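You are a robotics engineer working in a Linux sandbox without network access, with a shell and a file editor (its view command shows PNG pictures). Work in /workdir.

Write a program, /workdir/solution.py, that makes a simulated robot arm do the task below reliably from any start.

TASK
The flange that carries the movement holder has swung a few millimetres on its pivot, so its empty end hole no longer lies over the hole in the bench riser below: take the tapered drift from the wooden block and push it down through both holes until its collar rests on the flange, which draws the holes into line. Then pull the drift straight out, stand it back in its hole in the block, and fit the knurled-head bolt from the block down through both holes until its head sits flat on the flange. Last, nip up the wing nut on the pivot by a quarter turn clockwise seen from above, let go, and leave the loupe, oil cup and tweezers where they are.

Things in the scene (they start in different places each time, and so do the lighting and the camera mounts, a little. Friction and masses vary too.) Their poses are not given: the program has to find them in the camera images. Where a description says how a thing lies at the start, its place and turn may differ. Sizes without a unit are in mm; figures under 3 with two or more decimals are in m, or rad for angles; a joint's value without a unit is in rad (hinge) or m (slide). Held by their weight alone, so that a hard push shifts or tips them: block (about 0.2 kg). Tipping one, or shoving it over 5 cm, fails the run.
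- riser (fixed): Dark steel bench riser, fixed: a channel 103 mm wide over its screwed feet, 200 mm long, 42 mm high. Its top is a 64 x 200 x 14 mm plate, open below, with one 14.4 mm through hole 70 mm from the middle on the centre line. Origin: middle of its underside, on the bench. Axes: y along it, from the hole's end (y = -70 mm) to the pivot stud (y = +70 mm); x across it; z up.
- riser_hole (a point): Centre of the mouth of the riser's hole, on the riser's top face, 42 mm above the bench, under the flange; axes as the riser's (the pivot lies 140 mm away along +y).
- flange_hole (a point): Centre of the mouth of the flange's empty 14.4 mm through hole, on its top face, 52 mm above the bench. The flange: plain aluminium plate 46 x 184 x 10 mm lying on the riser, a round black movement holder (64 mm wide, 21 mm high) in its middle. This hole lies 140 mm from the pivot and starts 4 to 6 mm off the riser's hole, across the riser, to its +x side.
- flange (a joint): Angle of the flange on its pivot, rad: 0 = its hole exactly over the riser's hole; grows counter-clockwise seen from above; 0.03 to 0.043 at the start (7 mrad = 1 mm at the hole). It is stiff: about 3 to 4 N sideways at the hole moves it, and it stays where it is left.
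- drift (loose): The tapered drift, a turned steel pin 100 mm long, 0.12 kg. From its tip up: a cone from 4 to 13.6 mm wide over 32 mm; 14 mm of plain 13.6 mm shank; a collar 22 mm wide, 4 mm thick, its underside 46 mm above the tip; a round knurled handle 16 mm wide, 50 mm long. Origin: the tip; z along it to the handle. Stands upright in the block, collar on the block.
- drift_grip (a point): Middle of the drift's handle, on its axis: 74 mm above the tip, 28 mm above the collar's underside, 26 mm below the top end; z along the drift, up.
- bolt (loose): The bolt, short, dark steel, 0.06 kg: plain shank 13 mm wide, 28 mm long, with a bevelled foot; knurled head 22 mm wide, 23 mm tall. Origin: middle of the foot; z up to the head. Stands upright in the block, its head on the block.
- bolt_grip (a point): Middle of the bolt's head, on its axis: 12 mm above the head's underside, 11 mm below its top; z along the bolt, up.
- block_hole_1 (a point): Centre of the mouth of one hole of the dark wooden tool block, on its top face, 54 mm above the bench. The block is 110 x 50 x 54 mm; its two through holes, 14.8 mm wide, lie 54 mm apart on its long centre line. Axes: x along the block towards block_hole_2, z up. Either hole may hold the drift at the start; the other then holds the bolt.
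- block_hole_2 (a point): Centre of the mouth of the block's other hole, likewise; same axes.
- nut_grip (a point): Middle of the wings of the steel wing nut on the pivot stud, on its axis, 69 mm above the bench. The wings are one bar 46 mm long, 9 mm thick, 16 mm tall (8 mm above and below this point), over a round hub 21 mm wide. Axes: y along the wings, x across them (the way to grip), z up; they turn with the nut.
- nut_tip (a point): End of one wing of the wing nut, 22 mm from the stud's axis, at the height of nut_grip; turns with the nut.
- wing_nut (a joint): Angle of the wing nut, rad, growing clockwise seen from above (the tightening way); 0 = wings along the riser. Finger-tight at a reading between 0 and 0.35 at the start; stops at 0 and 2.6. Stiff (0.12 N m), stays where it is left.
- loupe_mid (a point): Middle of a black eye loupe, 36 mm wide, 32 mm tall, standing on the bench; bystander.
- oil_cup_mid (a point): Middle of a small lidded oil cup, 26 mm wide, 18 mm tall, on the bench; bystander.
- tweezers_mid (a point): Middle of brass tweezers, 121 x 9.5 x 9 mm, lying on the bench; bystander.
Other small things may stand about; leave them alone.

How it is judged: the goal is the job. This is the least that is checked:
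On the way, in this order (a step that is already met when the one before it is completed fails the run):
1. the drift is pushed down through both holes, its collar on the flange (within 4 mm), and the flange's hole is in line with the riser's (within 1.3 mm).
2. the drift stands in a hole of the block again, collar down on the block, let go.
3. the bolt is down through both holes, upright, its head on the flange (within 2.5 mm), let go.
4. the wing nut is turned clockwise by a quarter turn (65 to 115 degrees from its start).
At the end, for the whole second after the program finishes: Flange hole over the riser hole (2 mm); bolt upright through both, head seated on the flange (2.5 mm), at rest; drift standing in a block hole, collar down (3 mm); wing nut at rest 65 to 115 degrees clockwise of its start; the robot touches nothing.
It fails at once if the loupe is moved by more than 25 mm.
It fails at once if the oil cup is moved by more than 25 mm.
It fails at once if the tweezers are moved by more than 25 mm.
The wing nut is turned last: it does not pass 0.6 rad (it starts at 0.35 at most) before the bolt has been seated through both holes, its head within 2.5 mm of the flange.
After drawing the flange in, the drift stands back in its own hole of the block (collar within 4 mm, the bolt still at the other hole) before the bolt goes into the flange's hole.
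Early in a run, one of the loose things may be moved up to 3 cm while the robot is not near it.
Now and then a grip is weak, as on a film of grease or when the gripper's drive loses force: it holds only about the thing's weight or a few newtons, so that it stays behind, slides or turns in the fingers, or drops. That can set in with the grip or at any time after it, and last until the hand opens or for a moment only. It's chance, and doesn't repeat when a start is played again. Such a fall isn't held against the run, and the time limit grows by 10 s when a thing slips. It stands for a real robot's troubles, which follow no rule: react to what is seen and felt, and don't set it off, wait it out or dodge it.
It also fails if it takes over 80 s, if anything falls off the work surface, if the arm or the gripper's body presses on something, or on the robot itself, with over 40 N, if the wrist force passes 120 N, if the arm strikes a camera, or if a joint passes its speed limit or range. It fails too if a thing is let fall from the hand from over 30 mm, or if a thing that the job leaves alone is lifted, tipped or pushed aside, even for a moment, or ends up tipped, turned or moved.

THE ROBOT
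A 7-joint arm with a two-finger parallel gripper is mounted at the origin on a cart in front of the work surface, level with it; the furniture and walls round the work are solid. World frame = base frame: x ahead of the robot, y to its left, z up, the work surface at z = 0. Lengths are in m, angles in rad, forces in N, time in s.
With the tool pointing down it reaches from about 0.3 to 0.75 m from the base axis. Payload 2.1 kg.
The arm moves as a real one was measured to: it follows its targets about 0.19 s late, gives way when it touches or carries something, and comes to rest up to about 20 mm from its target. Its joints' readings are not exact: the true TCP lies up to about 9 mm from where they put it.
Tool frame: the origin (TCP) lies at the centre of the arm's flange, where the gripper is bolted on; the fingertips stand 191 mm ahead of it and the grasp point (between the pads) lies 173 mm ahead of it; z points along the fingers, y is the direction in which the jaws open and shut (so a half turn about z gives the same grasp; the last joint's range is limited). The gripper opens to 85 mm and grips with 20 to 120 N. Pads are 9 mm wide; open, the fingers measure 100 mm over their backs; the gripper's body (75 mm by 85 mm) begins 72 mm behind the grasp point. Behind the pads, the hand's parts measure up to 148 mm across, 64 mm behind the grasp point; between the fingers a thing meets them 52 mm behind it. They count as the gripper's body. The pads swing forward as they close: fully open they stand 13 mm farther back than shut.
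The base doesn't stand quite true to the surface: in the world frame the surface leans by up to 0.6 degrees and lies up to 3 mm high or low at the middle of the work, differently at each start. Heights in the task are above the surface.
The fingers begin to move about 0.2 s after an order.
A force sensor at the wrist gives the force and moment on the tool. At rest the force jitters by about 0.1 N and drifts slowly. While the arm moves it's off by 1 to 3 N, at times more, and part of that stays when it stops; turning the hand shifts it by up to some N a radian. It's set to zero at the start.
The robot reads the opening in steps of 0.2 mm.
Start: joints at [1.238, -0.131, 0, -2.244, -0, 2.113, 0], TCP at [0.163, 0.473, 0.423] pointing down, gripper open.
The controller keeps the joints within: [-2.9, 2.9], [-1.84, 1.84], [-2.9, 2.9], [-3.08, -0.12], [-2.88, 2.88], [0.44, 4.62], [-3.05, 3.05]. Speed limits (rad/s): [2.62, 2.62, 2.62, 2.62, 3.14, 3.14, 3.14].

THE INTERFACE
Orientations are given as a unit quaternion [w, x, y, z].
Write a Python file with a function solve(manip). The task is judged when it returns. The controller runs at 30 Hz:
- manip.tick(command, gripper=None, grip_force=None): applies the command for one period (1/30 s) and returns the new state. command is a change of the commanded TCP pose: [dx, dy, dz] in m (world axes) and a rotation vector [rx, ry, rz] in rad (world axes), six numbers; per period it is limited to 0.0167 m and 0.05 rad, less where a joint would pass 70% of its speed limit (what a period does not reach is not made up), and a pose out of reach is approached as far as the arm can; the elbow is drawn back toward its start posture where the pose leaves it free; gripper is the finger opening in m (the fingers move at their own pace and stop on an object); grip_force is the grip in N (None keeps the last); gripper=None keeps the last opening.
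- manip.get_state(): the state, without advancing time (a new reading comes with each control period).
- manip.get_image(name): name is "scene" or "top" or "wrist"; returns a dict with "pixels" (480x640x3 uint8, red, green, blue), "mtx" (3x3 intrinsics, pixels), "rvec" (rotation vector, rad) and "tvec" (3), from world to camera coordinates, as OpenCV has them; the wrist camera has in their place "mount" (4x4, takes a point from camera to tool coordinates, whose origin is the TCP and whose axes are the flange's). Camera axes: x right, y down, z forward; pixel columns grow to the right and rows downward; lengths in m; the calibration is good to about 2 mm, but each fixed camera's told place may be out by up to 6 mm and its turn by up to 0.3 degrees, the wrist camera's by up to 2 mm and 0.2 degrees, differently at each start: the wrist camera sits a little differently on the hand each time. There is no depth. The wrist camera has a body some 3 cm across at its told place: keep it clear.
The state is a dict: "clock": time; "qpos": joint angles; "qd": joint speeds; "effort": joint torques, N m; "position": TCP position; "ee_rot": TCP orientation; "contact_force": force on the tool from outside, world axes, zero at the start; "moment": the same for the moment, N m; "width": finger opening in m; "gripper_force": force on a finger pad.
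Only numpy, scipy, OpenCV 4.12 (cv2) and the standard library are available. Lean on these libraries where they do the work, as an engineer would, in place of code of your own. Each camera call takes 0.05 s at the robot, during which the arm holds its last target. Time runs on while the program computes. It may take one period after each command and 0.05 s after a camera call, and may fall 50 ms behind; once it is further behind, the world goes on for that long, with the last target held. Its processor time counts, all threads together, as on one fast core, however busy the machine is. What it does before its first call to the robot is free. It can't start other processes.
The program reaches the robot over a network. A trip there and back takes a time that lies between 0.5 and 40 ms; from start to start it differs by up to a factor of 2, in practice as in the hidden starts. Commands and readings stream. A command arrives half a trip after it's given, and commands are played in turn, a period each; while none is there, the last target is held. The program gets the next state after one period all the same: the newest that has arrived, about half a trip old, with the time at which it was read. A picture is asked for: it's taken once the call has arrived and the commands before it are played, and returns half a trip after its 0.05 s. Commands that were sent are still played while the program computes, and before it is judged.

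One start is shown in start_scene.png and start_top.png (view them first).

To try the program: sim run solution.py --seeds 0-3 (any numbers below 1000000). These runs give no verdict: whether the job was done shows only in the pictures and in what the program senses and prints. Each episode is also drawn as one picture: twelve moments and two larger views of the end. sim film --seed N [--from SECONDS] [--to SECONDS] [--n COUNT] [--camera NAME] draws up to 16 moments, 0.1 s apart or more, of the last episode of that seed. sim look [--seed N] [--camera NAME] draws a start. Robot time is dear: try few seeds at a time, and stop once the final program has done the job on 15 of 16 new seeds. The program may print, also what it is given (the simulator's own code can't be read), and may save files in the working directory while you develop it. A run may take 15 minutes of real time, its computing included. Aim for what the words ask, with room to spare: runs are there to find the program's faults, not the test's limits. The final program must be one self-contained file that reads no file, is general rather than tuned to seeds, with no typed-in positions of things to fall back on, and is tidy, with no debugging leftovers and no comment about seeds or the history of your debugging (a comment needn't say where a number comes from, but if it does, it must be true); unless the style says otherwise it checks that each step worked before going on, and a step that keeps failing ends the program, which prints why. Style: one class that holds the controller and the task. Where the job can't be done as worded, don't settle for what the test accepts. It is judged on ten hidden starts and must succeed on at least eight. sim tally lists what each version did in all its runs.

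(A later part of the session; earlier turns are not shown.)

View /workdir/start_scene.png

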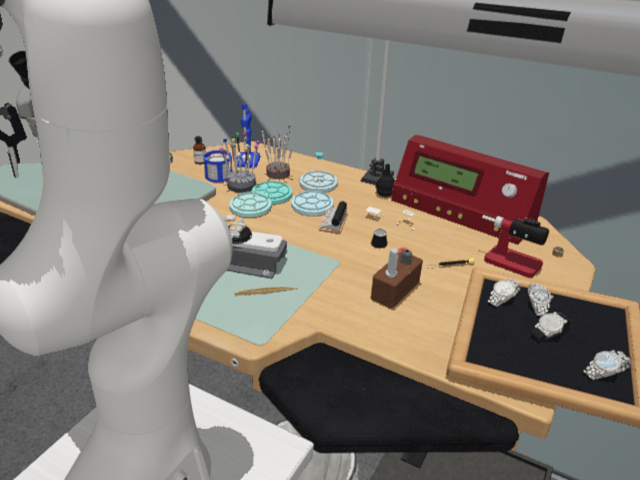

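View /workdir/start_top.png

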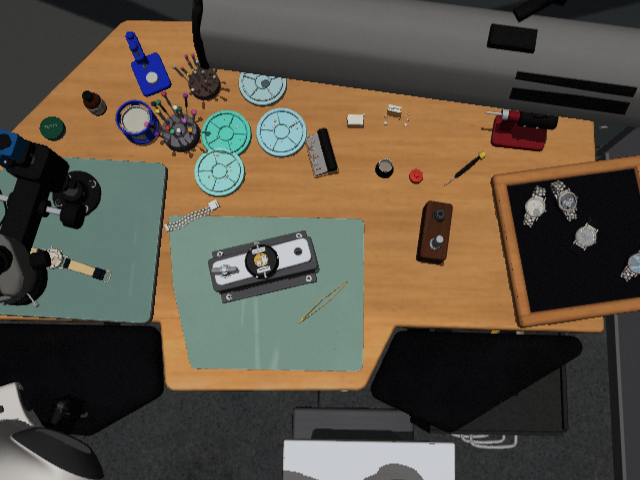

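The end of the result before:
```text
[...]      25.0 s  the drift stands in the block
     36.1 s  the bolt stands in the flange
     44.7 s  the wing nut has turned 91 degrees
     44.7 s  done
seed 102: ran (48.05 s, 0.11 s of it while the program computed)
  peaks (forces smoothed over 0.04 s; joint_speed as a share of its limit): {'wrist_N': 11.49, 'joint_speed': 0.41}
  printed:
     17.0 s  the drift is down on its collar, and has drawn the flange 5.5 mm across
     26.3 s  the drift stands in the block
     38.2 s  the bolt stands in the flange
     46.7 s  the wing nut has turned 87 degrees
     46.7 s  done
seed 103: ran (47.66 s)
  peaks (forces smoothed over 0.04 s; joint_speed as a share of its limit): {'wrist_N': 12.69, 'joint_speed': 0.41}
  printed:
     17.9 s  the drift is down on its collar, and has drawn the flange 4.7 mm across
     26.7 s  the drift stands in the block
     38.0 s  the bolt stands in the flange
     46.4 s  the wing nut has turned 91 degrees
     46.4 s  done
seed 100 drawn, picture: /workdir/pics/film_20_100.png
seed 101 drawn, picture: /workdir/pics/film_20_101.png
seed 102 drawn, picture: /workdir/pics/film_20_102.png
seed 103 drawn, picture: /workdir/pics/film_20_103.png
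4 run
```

```bash
cd /workdir; cat > ends.py <<'E'
import cv2,numpy as np,glob,sys
ims=[]
for s in sys.argv[1:]:
    f=sorted(glob.glob(f'pics/film_*_{s}.png'),key=lambda n:int(n.split('_')[1]))[-1];im=cv2.imread(f)[675:]
    im=(255*(im/255.)**.75).astype(np.uint8)[:,:1200];cv2.putText(im,s,(500,30),0,1,(0,0,255),2);ims.append(cv2.resize(im,None,fx=.8,fy=.8,interpolation=cv2.INTER_AREA))
cv2.imwrite('z.png',np.vstack([np.hstack(ims[i:i+2]) for i in range(0,len(ims),2)]))
E
sim run solution.py --seeds 104-107; python3 ends.py 100 101 102 103 104 105 106 107
```

View /workdir/z.png

```text
seed 104: ran (48.06 s, 0.05 s of it while the program computed)
  peaks (forces smoothed over 0.04 s; joint_speed as a share of its limit): {'wrist_N': 11.16, 'joint_speed': 0.42}
  printed:
     18.0 s  the drift is down on its collar, and has drawn the flange 6.5 mm across
     26.6 s  the drift stands in the block
     38.3 s  the bolt stands in the flange
     46.7 s  the wing nut has turned 85 degrees
     46.7 s  done
seed 105: ran (49.32 s, 0.22 s of it while the program computed)
  peaks (forces smoothed over 0.04 s; joint_speed as a share of its limit): {'wrist_N': 11.63, 'joint_speed': 0.41}
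  printed:
     18.8 s  the drift is down on its collar, and has drawn the flange 4.9 mm across
     27.8 s  the drift stands in the block
     39.5 s  the bolt stands in the flange
     48.0 s  the wing nut has turned 87 degrees
     48.0 s  done
seed 106: ran (52.78 s)
  peaks (forces smoothed over 0.04 s; joint_speed as a share of its limit): {'wrist_N': 11.04, 'joint_speed': 0.4}
  printed:
      8.5 s  the grip on the drift has slipped: putting it back to grip afresh
     22.7 s  the drift is down on its collar, and has drawn the flange 5.2 mm across
     31.6 s  the drift stands in the block
     43.0 s  the bolt stands in the flange
     51.5 s  the wing nut has turned 87 degrees
     51.5 s  done
seed 107: ran (46.03 s, 0.1 s of it while the program computed)
  peaks (forces smoothed over 0.04 s; joint_speed as a share of its limit): {'wrist_N': 13.6, 'joint_speed': 0.41}
  printed:
     16.3 s  the drift is down on its collar, and has drawn the flange 4.4 mm across
     24.5 s  the drift stands in the block
     36.0 s  the bolt stands in the flange
     44.7 s  the wing nut has turned 91 degrees
     44.7 s  done
seed 104 drawn, picture: /workdir/pics/film_24_104.png
seed 105 drawn, picture: /workdir/pics/film_24_105.png
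seed 106 drawn, picture: /workdir/pics/film_24_106.png
seed 107 drawn, picture: /workdir/pics/film_24_107.png
4 run
```

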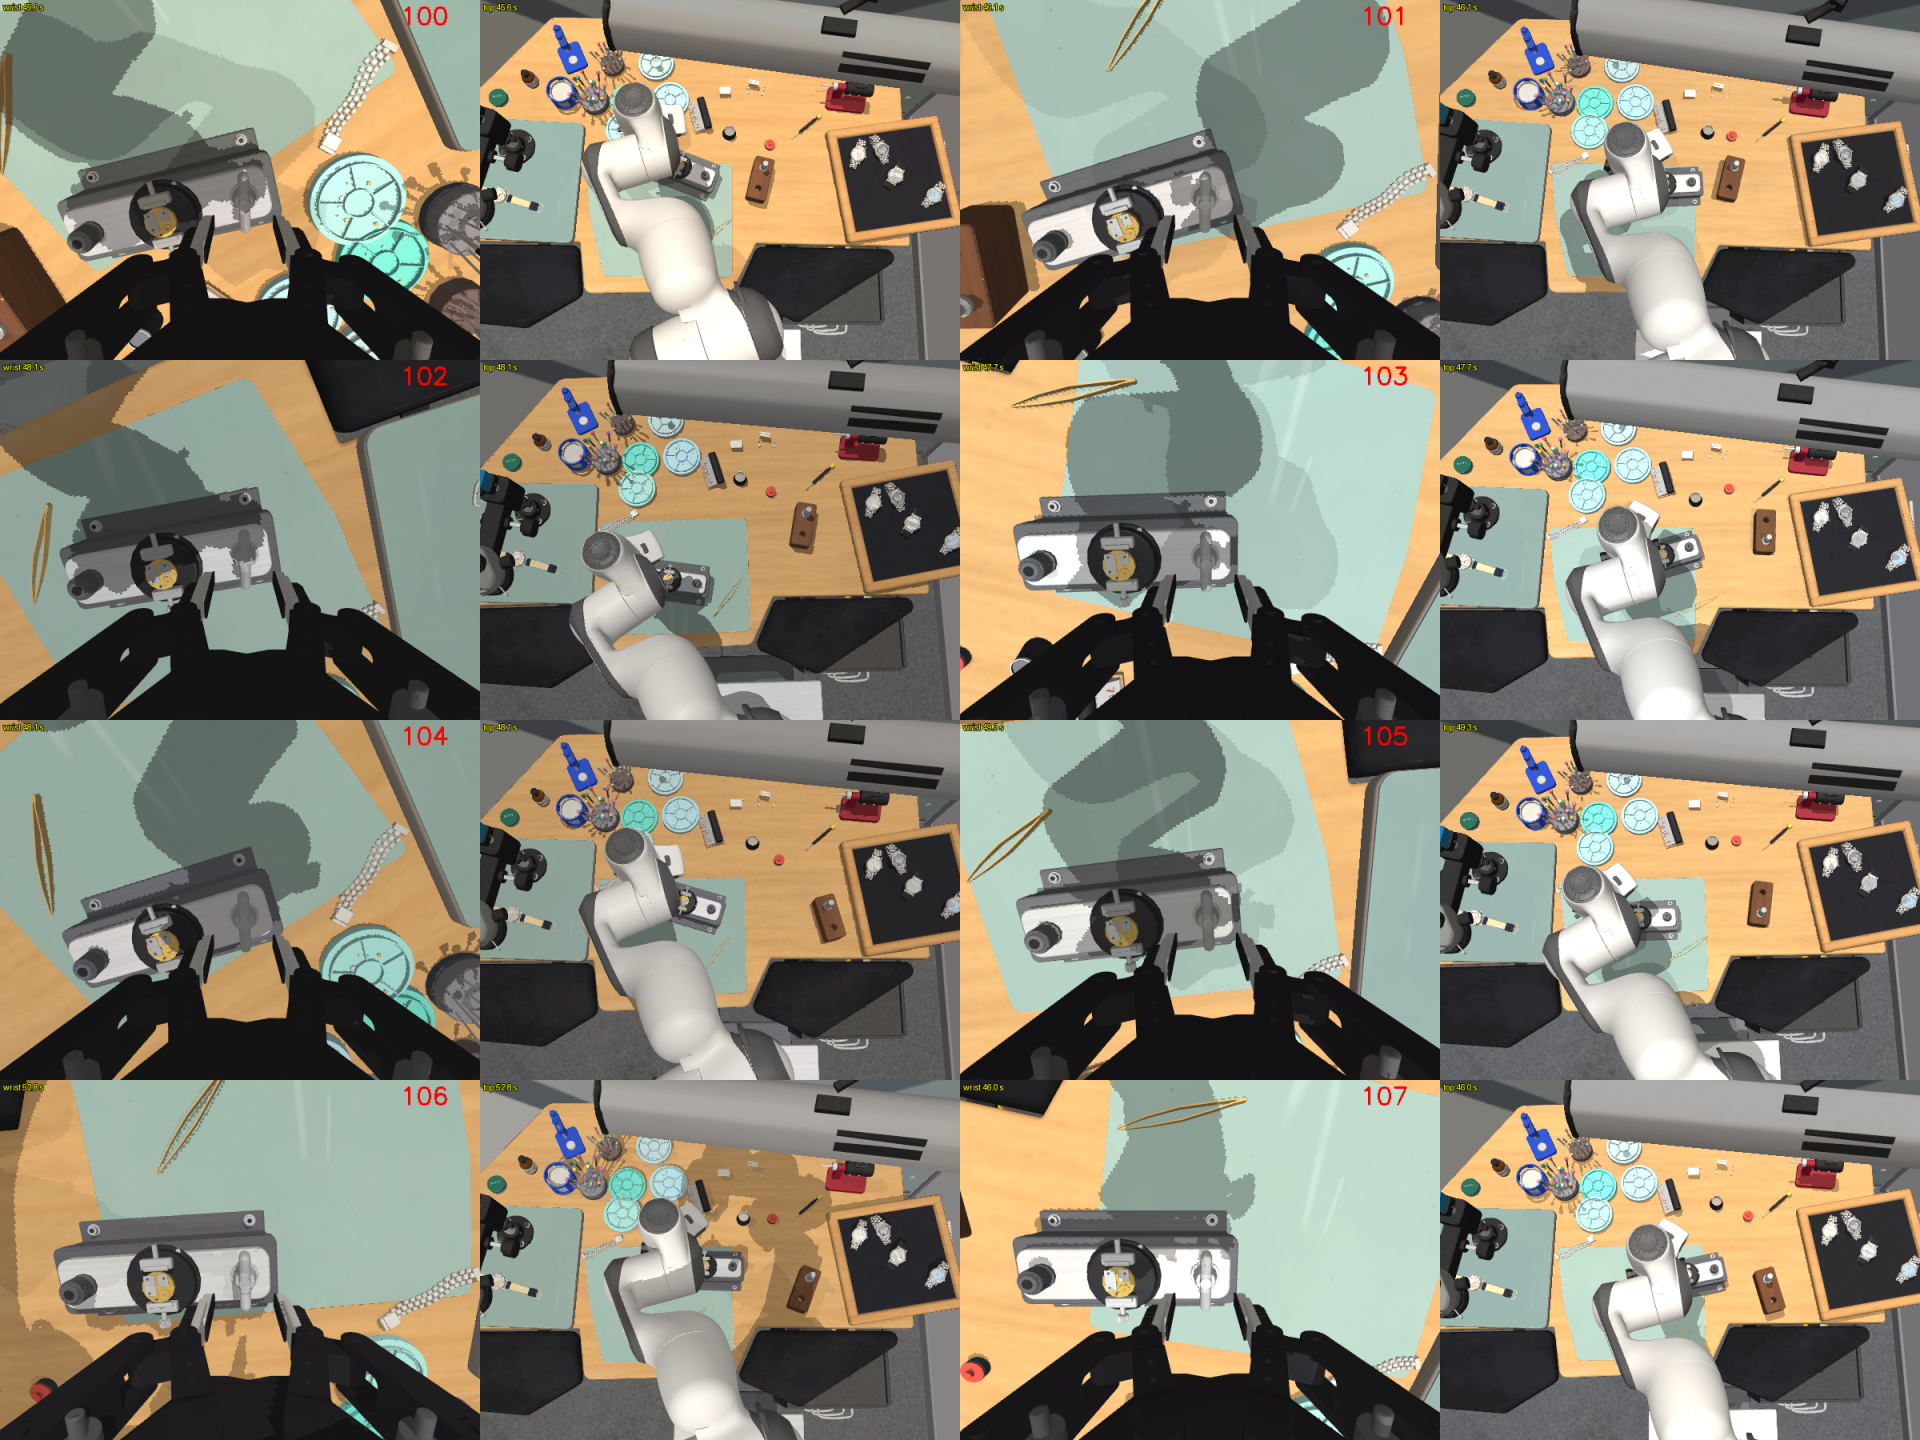

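```bash
cd /workdir; sim run solution.py --seeds 108-111 | grep -v drawn,; sim run solution.py --seeds 112-115 | grep -v drawn,; python3 ends.py 108 109 110 111 112 113 114 115
```

View /workdir/z.png

```text
seed 108: ran (45.64 s, 0.12 s of it while the program computed)
  peaks (forces smoothed over 0.04 s; joint_speed as a share of its limit): {'wrist_N': 11.56, 'joint_speed': 0.4}
  printed:
     16.2 s  the drift is down on its collar, and has drawn the flange 4.1 mm across
     24.5 s  the drift stands in the block
     35.9 s  the bolt stands in the flange
     44.3 s  the wing nut has turned 92 degrees
     44.3 s  done
seed 109: ran (48.31 s, 0.19 s of it while the program computed)
  peaks (forces smoothed over 0.04 s; joint_speed as a share of its limit): {'wrist_N': 11.42, 'joint_speed': 0.42}
  printed:
     17.4 s  the drift is down on its collar, and has drawn the flange 6.0 mm across
     26.7 s  the drift stands in the block
     38.4 s  the bolt stands in the flange
     46.9 s  the wing nut has turned 89 degrees
     46.9 s  done
seed 110: ran (53.48 s, 0.11 s of it while the program computed)
  peaks (forces smoothed over 0.04 s; joint_speed as a share of its limit): {'wrist_N': 11.0, 'joint_speed': 0.4}
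  printed:
     18.6 s  the drift is down on its collar, and has drawn the flange 4.0 mm across
     27.0 s  the drift stands in the block
     30.6 s  the grip on the bolt has slipped: putting it back to grip afresh
     43.7 s  the bolt stands in the flange
     52.1 s  the wing nut has turned 89 degrees
     52.1 s  done
seed 111: ran (46.68 s, 0.41 s of it while the program computed)
  peaks (forces smoothed over 0.04 s; joint_speed as a share of its limit): {'wrist_N': 13.66, 'joint_speed': 0.42}
  printed:
     16.5 s  the drift is down on its collar, and has drawn the flange 4.8 mm across
     25.2 s  the drift stands in the block
     36.8 s  the bolt stands in the flange
     45.3 s  the wing nut has turned 89 degrees
     45.3 s  done
4 run
seed 112: ran (48.49 s, 0.13 s of it while the program computed)
  peaks (forces smoothed over 0.04 s; joint_speed as a share of its limit): {'wrist_N': 11.9, 'joint_speed': 0.45}
  printed:
     17.6 s  the drift is down on its collar, and has drawn the flange 5.7 mm across
     26.6 s  the drift stands in the block
     38.6 s  the bolt stands in the flange
     47.2 s  the wing nut has turned 89 degrees
     47.2 s  done
seed 113: ran (45.32 s, 0.14 s of it while the program computed)
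  peaks (forces smoothed over 0.04 s; joint_speed as a share of its limit): {'wrist_N': 11.72, 'joint_speed': 0.41}
  printed:
     16.2 s  the drift is down on its collar, and has drawn the flange 3.8 mm across
     24.6 s  the drift stands in the block
     35.5 s  the bolt stands in the flange
     43.9 s  the wing nut has turned 87 degrees
     43.9 s  done
seed 114: ran (53.57 s, 0.07 s of it while the program computed)
  peaks (forces smoothed over 0.04 s; joint_speed as a share of its limit): {'wrist_N': 13.65, 'joint_speed': 0.41}
  printed:
      9.8 s  the grip on the drift has slipped: putting it back to grip afresh
     23.5 s  the drift is down on its collar, and has drawn the flange 4.5 mm across
     32.4 s  the drift stands in the block
     43.6 s  the bolt stands in the flange
     52.2 s  the wing nut has turned 89 degrees
     52.2 s  done
seed 115: ran (51.13 s)
  peaks (forces smoothed over 0.04 s; joint_speed as a share of its limit): {'wrist_N': 11.07, 'joint_speed': 0.41}
  printed:
     16.4 s  the drift is down on its collar, and has drawn the flange 2.3 mm across
     25.2 s  the drift stands in the block
     28.8 s  the grip on the bolt has slipped: putting it back to grip afresh
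     41.5 s  the bolt stands in the flange
     49.8 s  the wing nut has turned 92 degrees
     49.8 s  done
4 run
```

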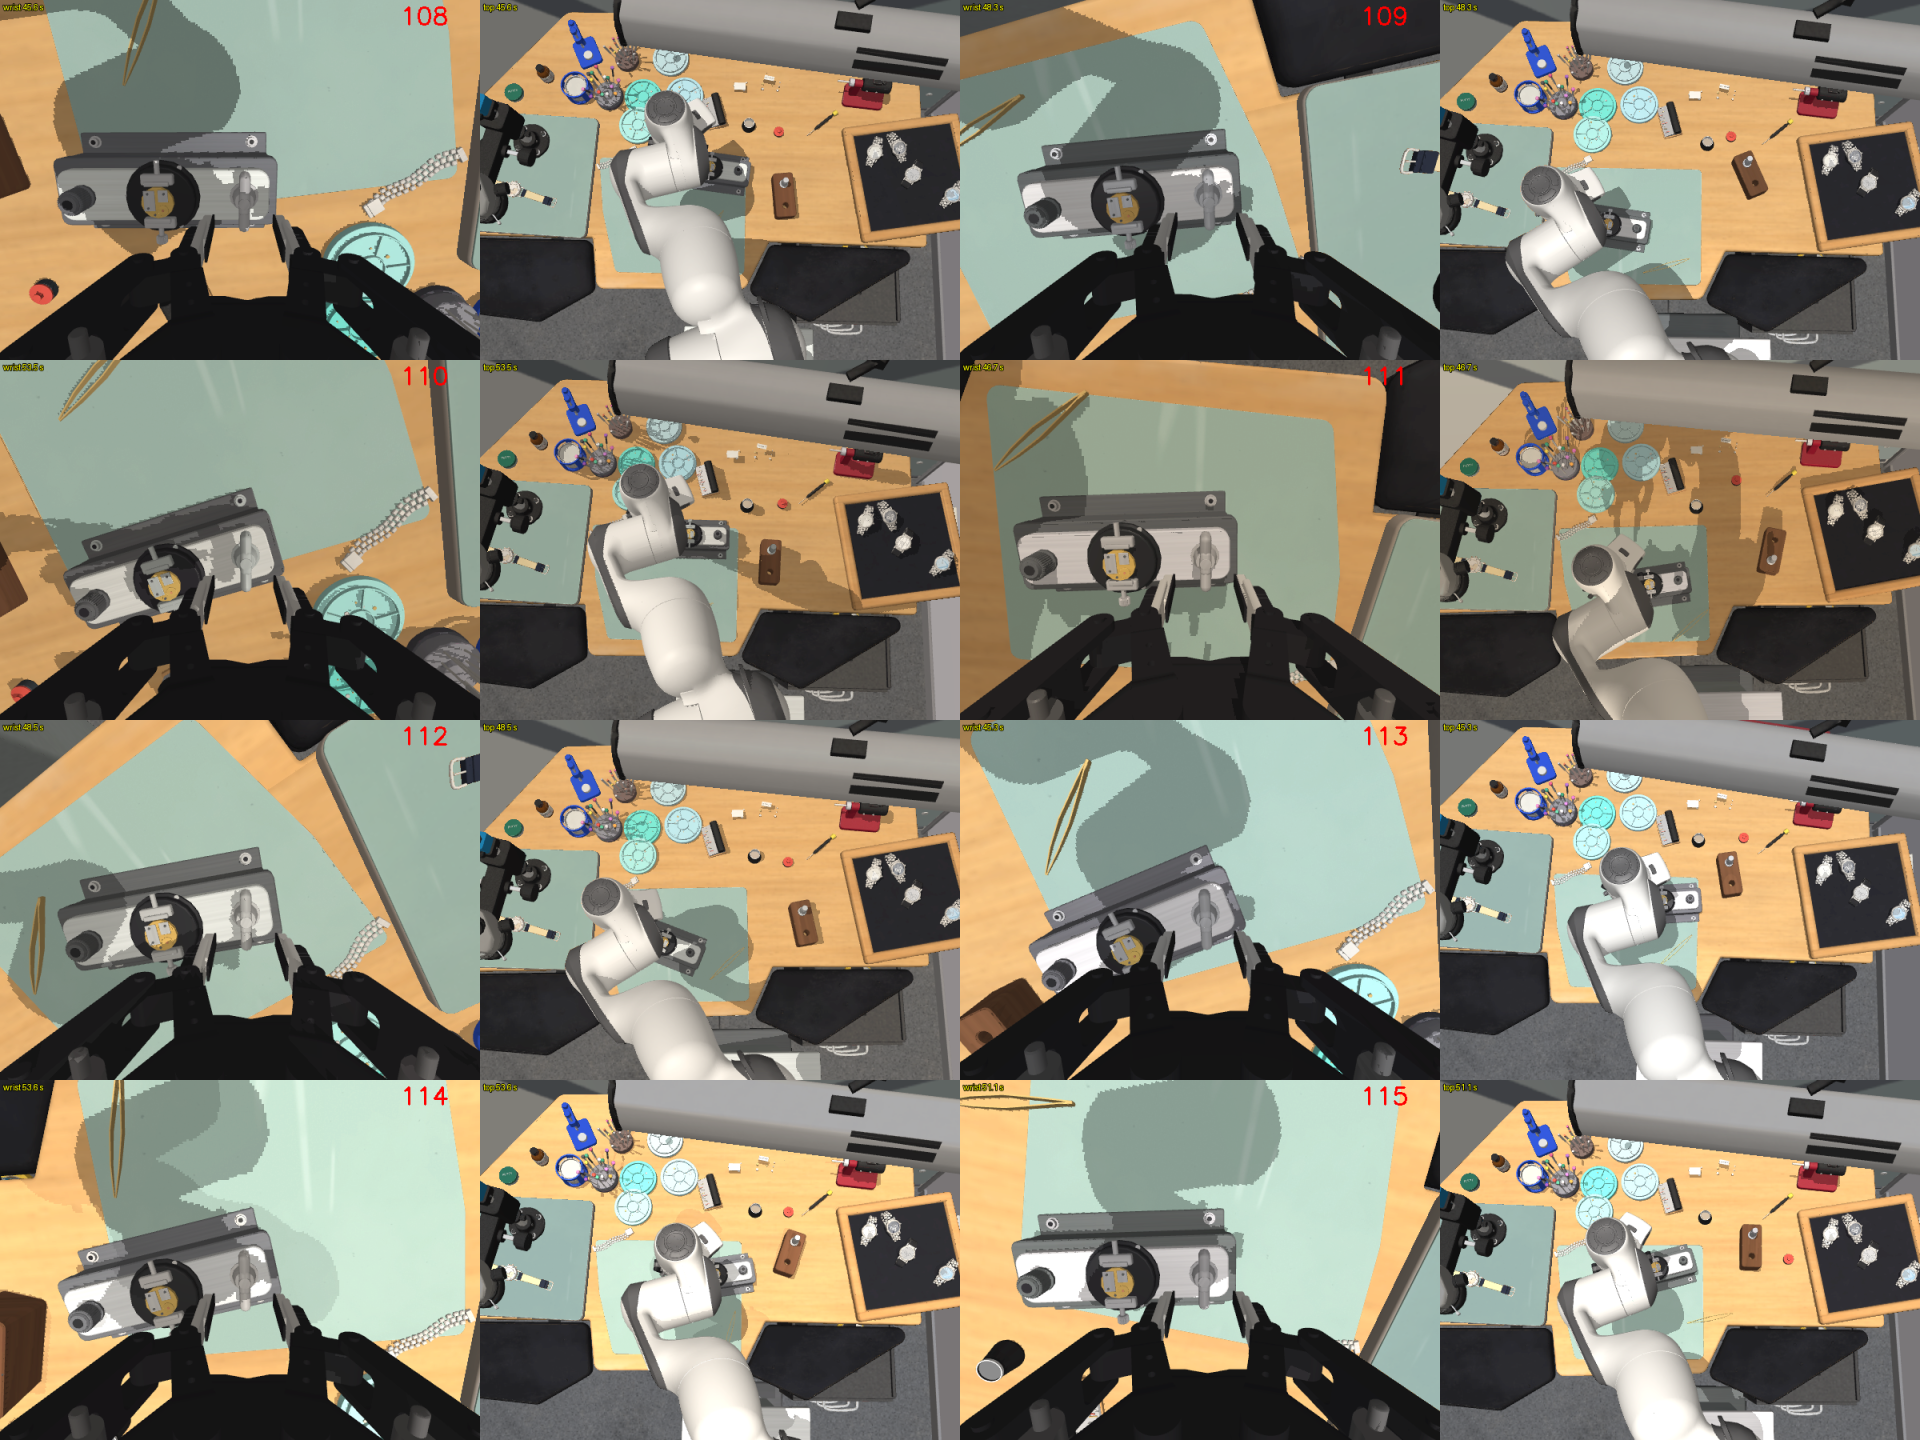

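```bash
cd /workdir; python3 - <<'E'
import cv2,numpy as np,glob,subprocess
ims=[]
for s in range(100,116):
    p=subprocess.run(f'sim look --seed {s} --camera top',shell=True,capture_output=True,text=True).stdout.split()[-1]
    a=cv2.imread(p);b=cv2.resize(cv2.imread(glob.glob(f'pics/film_*_{s}.png')[0])[675:1125,600:1200],(640,480),interpolation=cv2.INTER_CUBIC)
    g=lambda im:(255*(cv2.GaussianBlur(im,(3,3),0).mean(2)/255)**.7).astype(np.uint8)
    o=np.dstack([g(b),g(b),g(a)])[120:380,240:480];o=cv2.resize(o,None,fx=2,fy=1.7);cv2.putText(o,str(s),(400,25),0,.8,(0,255,255),2);ims.append(o)
cv2.imwrite('z.png',np.vstack([np.hstack(ims[i:i+4]) for i in range(0,16,4)]))
E
sim tally; python3 -m pyflakes solution.py 2>&1 | head -3; grep -n -i -E "seed|debug|pickle|open\(" solution.py; sed -n 78,140p solution.py
```

View /workdir/z.png

```text
version 1, p0.py: 2 runs, on seeds 0-1; peak wrist force 0 N, highest fall 0 mm, largest shift of a thing to be left alone 0 mm
version 2, p1.py: 1 runs, on seeds 0; peak wrist force 1 N, highest fall 0 mm, largest shift of a thing to be left alone 0 mm
version 3, p2.py: 1 runs, on seeds 1; peak wrist force 1 N, highest fall 0 mm, largest shift of a thing to be left alone 0 mm
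version 4, dev.py: 1 runs, on seeds 0; peak wrist force 3 N, highest fall 0 mm, largest shift of a thing to be left alone 0 mm
version 5, dev.py: 1 runs, on seeds 0; peak wrist force 9 N, highest fall 0 mm, largest shift of a thing to be left alone 0 mm
version 6, dev.py: 3 runs, on seeds 1-3; peak wrist force 11 N, highest fall 0 mm, largest shift of a thing to be left alone 0 mm
version 7, dev.py: 4 runs, on seeds 4-7; peak wrist force 12 N, highest fall 0 mm, largest shift of a thing to be left alone 0 mm
version 8, dev.py: 1 runs, on seeds 8; peak wrist force 12 N, highest fall 0 mm, largest shift of a thing to be left alone 0 mm
version 9, dev.py: 1 runs, on seeds 8; peak wrist force 12 N, highest fall 0 mm, largest shift of a thing to be left alone 0 mm
version 10, dev.py: 1 runs, on seeds 8; peak wrist force 14 N, highest fall 6 mm, largest shift of a thing to be left alone 0 mm
version 11, solution.py as it stands: 16 runs, on seeds 100-115; peak wrist force 14 N, highest fall 0 mm, largest shift of a thing to be left alone 0 mm

# ---------------------------------------------------------------- the parts

# Weights on log(red, green, blue) that make a part stand out from what is behind it.
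BROWN = np.array([1.0, -1.25, 0.0])
STEEL = np.array([-0.5, 0.0, 0.5])
ALUMINIUM = np.array([0.35, -0.15, 0.25])
DARK = np.full(3, -0.15)

BLOCK_HEIGHT = 54 * MM
BLOCK = slab(110, 50, -54, 0, 6)
FLANGE_HEIGHT = 52 * MM
FLANGE = slab(46, 184, -10, 0, 10)
HOLDER = turned((33, 0), (33, 21))
FLANGE_HOLE = pose((0, -70 * MM, 0))
HOLE_MOUTH = apply(FLANGE_HOLE, turned((7.2, 0)))
PIVOT = pose((0, 70 * MM, 0))
WINGS = slab(8.4, 46, 9, 24, 3)
NUT_SWEEP = apply(PIVOT, slab(26, 48, 0, 25, 10))
NUT_GRIP_HEIGHT = 29.5 * MM

# The block's x axis is taken to point from the bolt's hole to the drift's.
DRIFT = SimpleNamespace(
    name="drift", length=46 * MM, height=54 * MM, grip_height=25 * MM, weight=1.2,
    holes={"block": pose((27 * MM, 0, 0)), "flange": FLANGE_HOLE},
    colours={"block": STEEL, "flange": None}, pushes={"block": 7, "flange": 14},
    head=[turned((11, 0), (11, 4)), turned((8, 4), (8, 48), (6.2, 54))],
    shank=[turned((2, -46), (6.8, -14), (6.8, 0))])
BOLT = SimpleNamespace(
    name="bolt", length=28 * MM, height=23 * MM, grip_height=22 * MM, weight=0.6,
    holes={"block": pose((-27 * MM, 0, 0)), "flange": FLANGE_HOLE},
    colours={"block": STEEL, "flange": DARK}, pushes={"block": 7, "flange": 9},
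    head=[turned((11, 0), (10.8, 18), (7, 23))],
    shank=[turned((4, -28), (6.5, -25.5), (6.5, 0))])


# ---------------------------------------------------------------- the robot

HAND_IN_TOOL = pose((0, 0, 173 * MM), (np.pi, 0, 0))
TOOL_IN_HAND = inv(HAND_IN_TOOL)
MID_REACH = 0.525
OPEN = 40 * MM
PAD = slab(8.8, 1.25, -16.6, 28.1)      # at that opening
GRIP_FORCE = 80
HOVER = {"block": 90 * MM, "flange": 112 * MM}      # grasp point above a part, clear of any pin in it
NUT_HOVER = 70 * MM
CLEARANCE = 18 * MM                                 # a carried pin's tip above the hole's mouth
TRIES = 4

# Modified Denavit-Hartenberg parameters: a, d, alpha.
LINKS = [(0, 0.333, 0), (0, 0, -np.pi / 2), (0, 0.316, np.pi / 2), (0.0825, 0, np.pi / 2),
         (-0.0825, 0.384, -np.pi / 2), (0, 0, np.pi / 2), (0.088, 0.107, np.pi / 2)]

# Model of the arm's own impedance control, its inertia and its joint friction.
TOOL_STIFFNESS = np.diag([400, 400, 400, 15, 15, 15.0])
TOOL_DAMPING = np.diag([37, 37, 37, 2, 2, 2.0])
JOINT_STIFFNESS = np.diag([40, 30, 50, 25, 35, 25, 10.0])
JOINT_DAMPING = np.diag([4, 6, 5, 5, 3, 2, 1.0])
TOOL_MASS = 4.5
JOINT_INERTIA = np.diag([0.38, 0.84, 0.28, 0.11, 0.1, 0.05, 0.08])
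FRICTION = np.array([1.05, 1.17, 0.75, 0.95, 0.85, 0.73, 0.55])
TORQUE_BIAS = np.array([-0.5, -0.95, 0.35, 0.72, -0.15, -0.19, 0.03])
```

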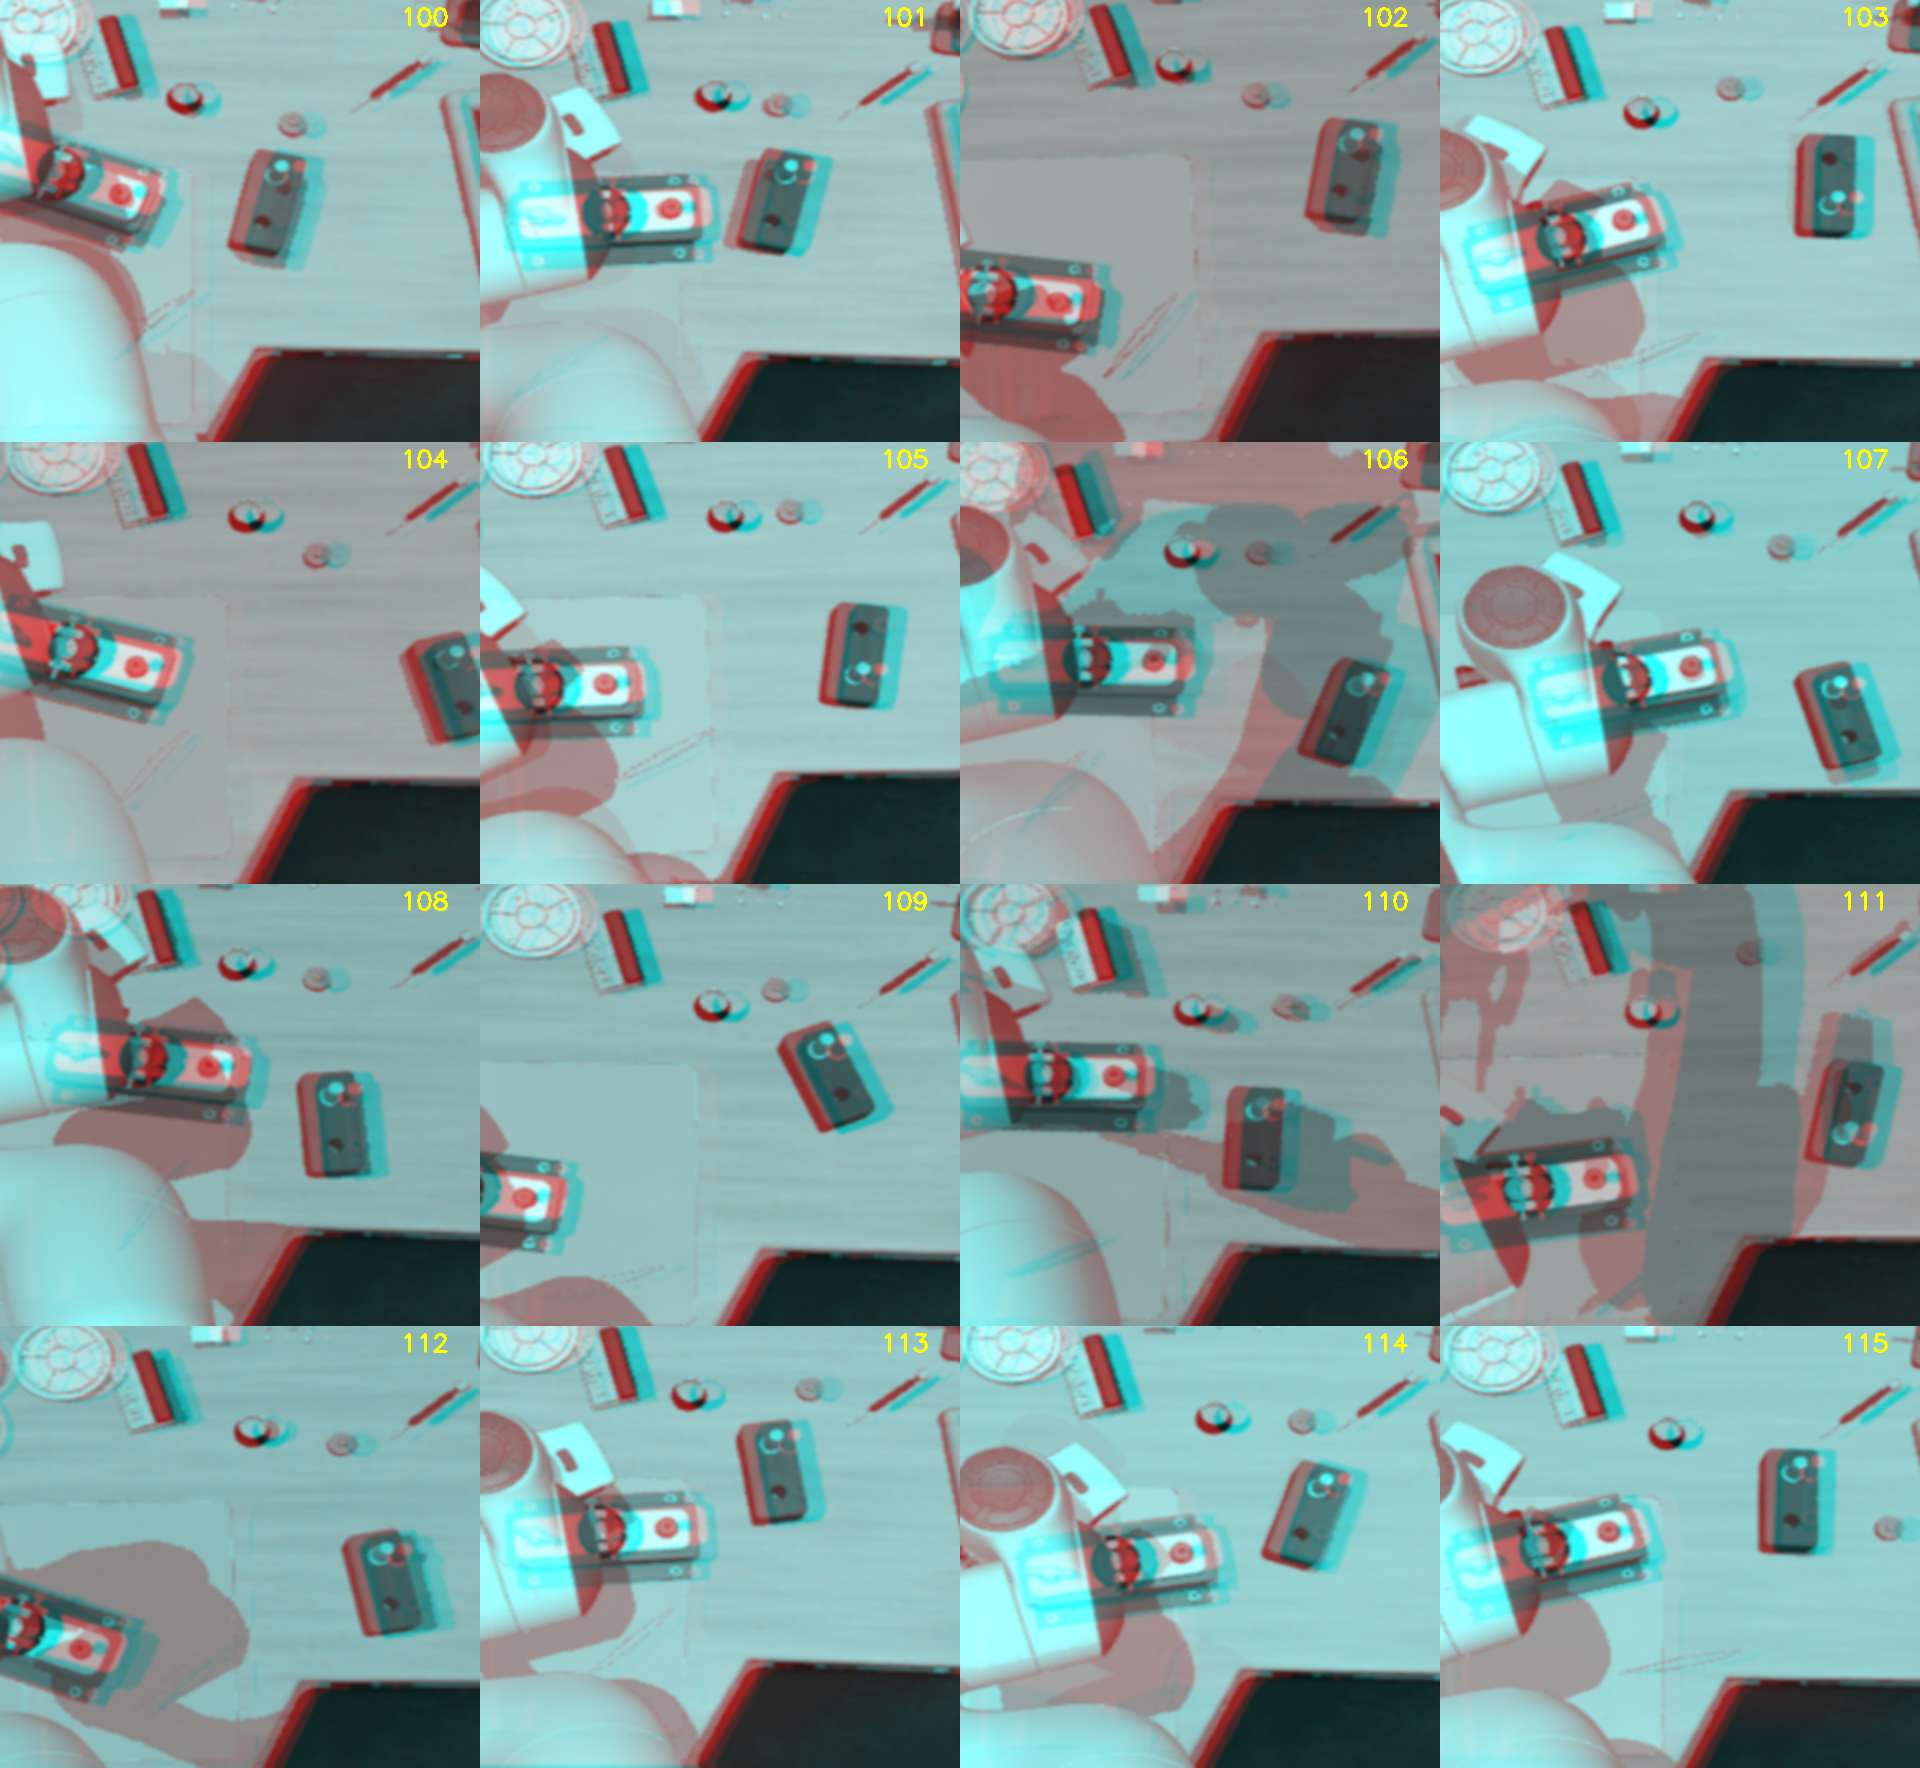

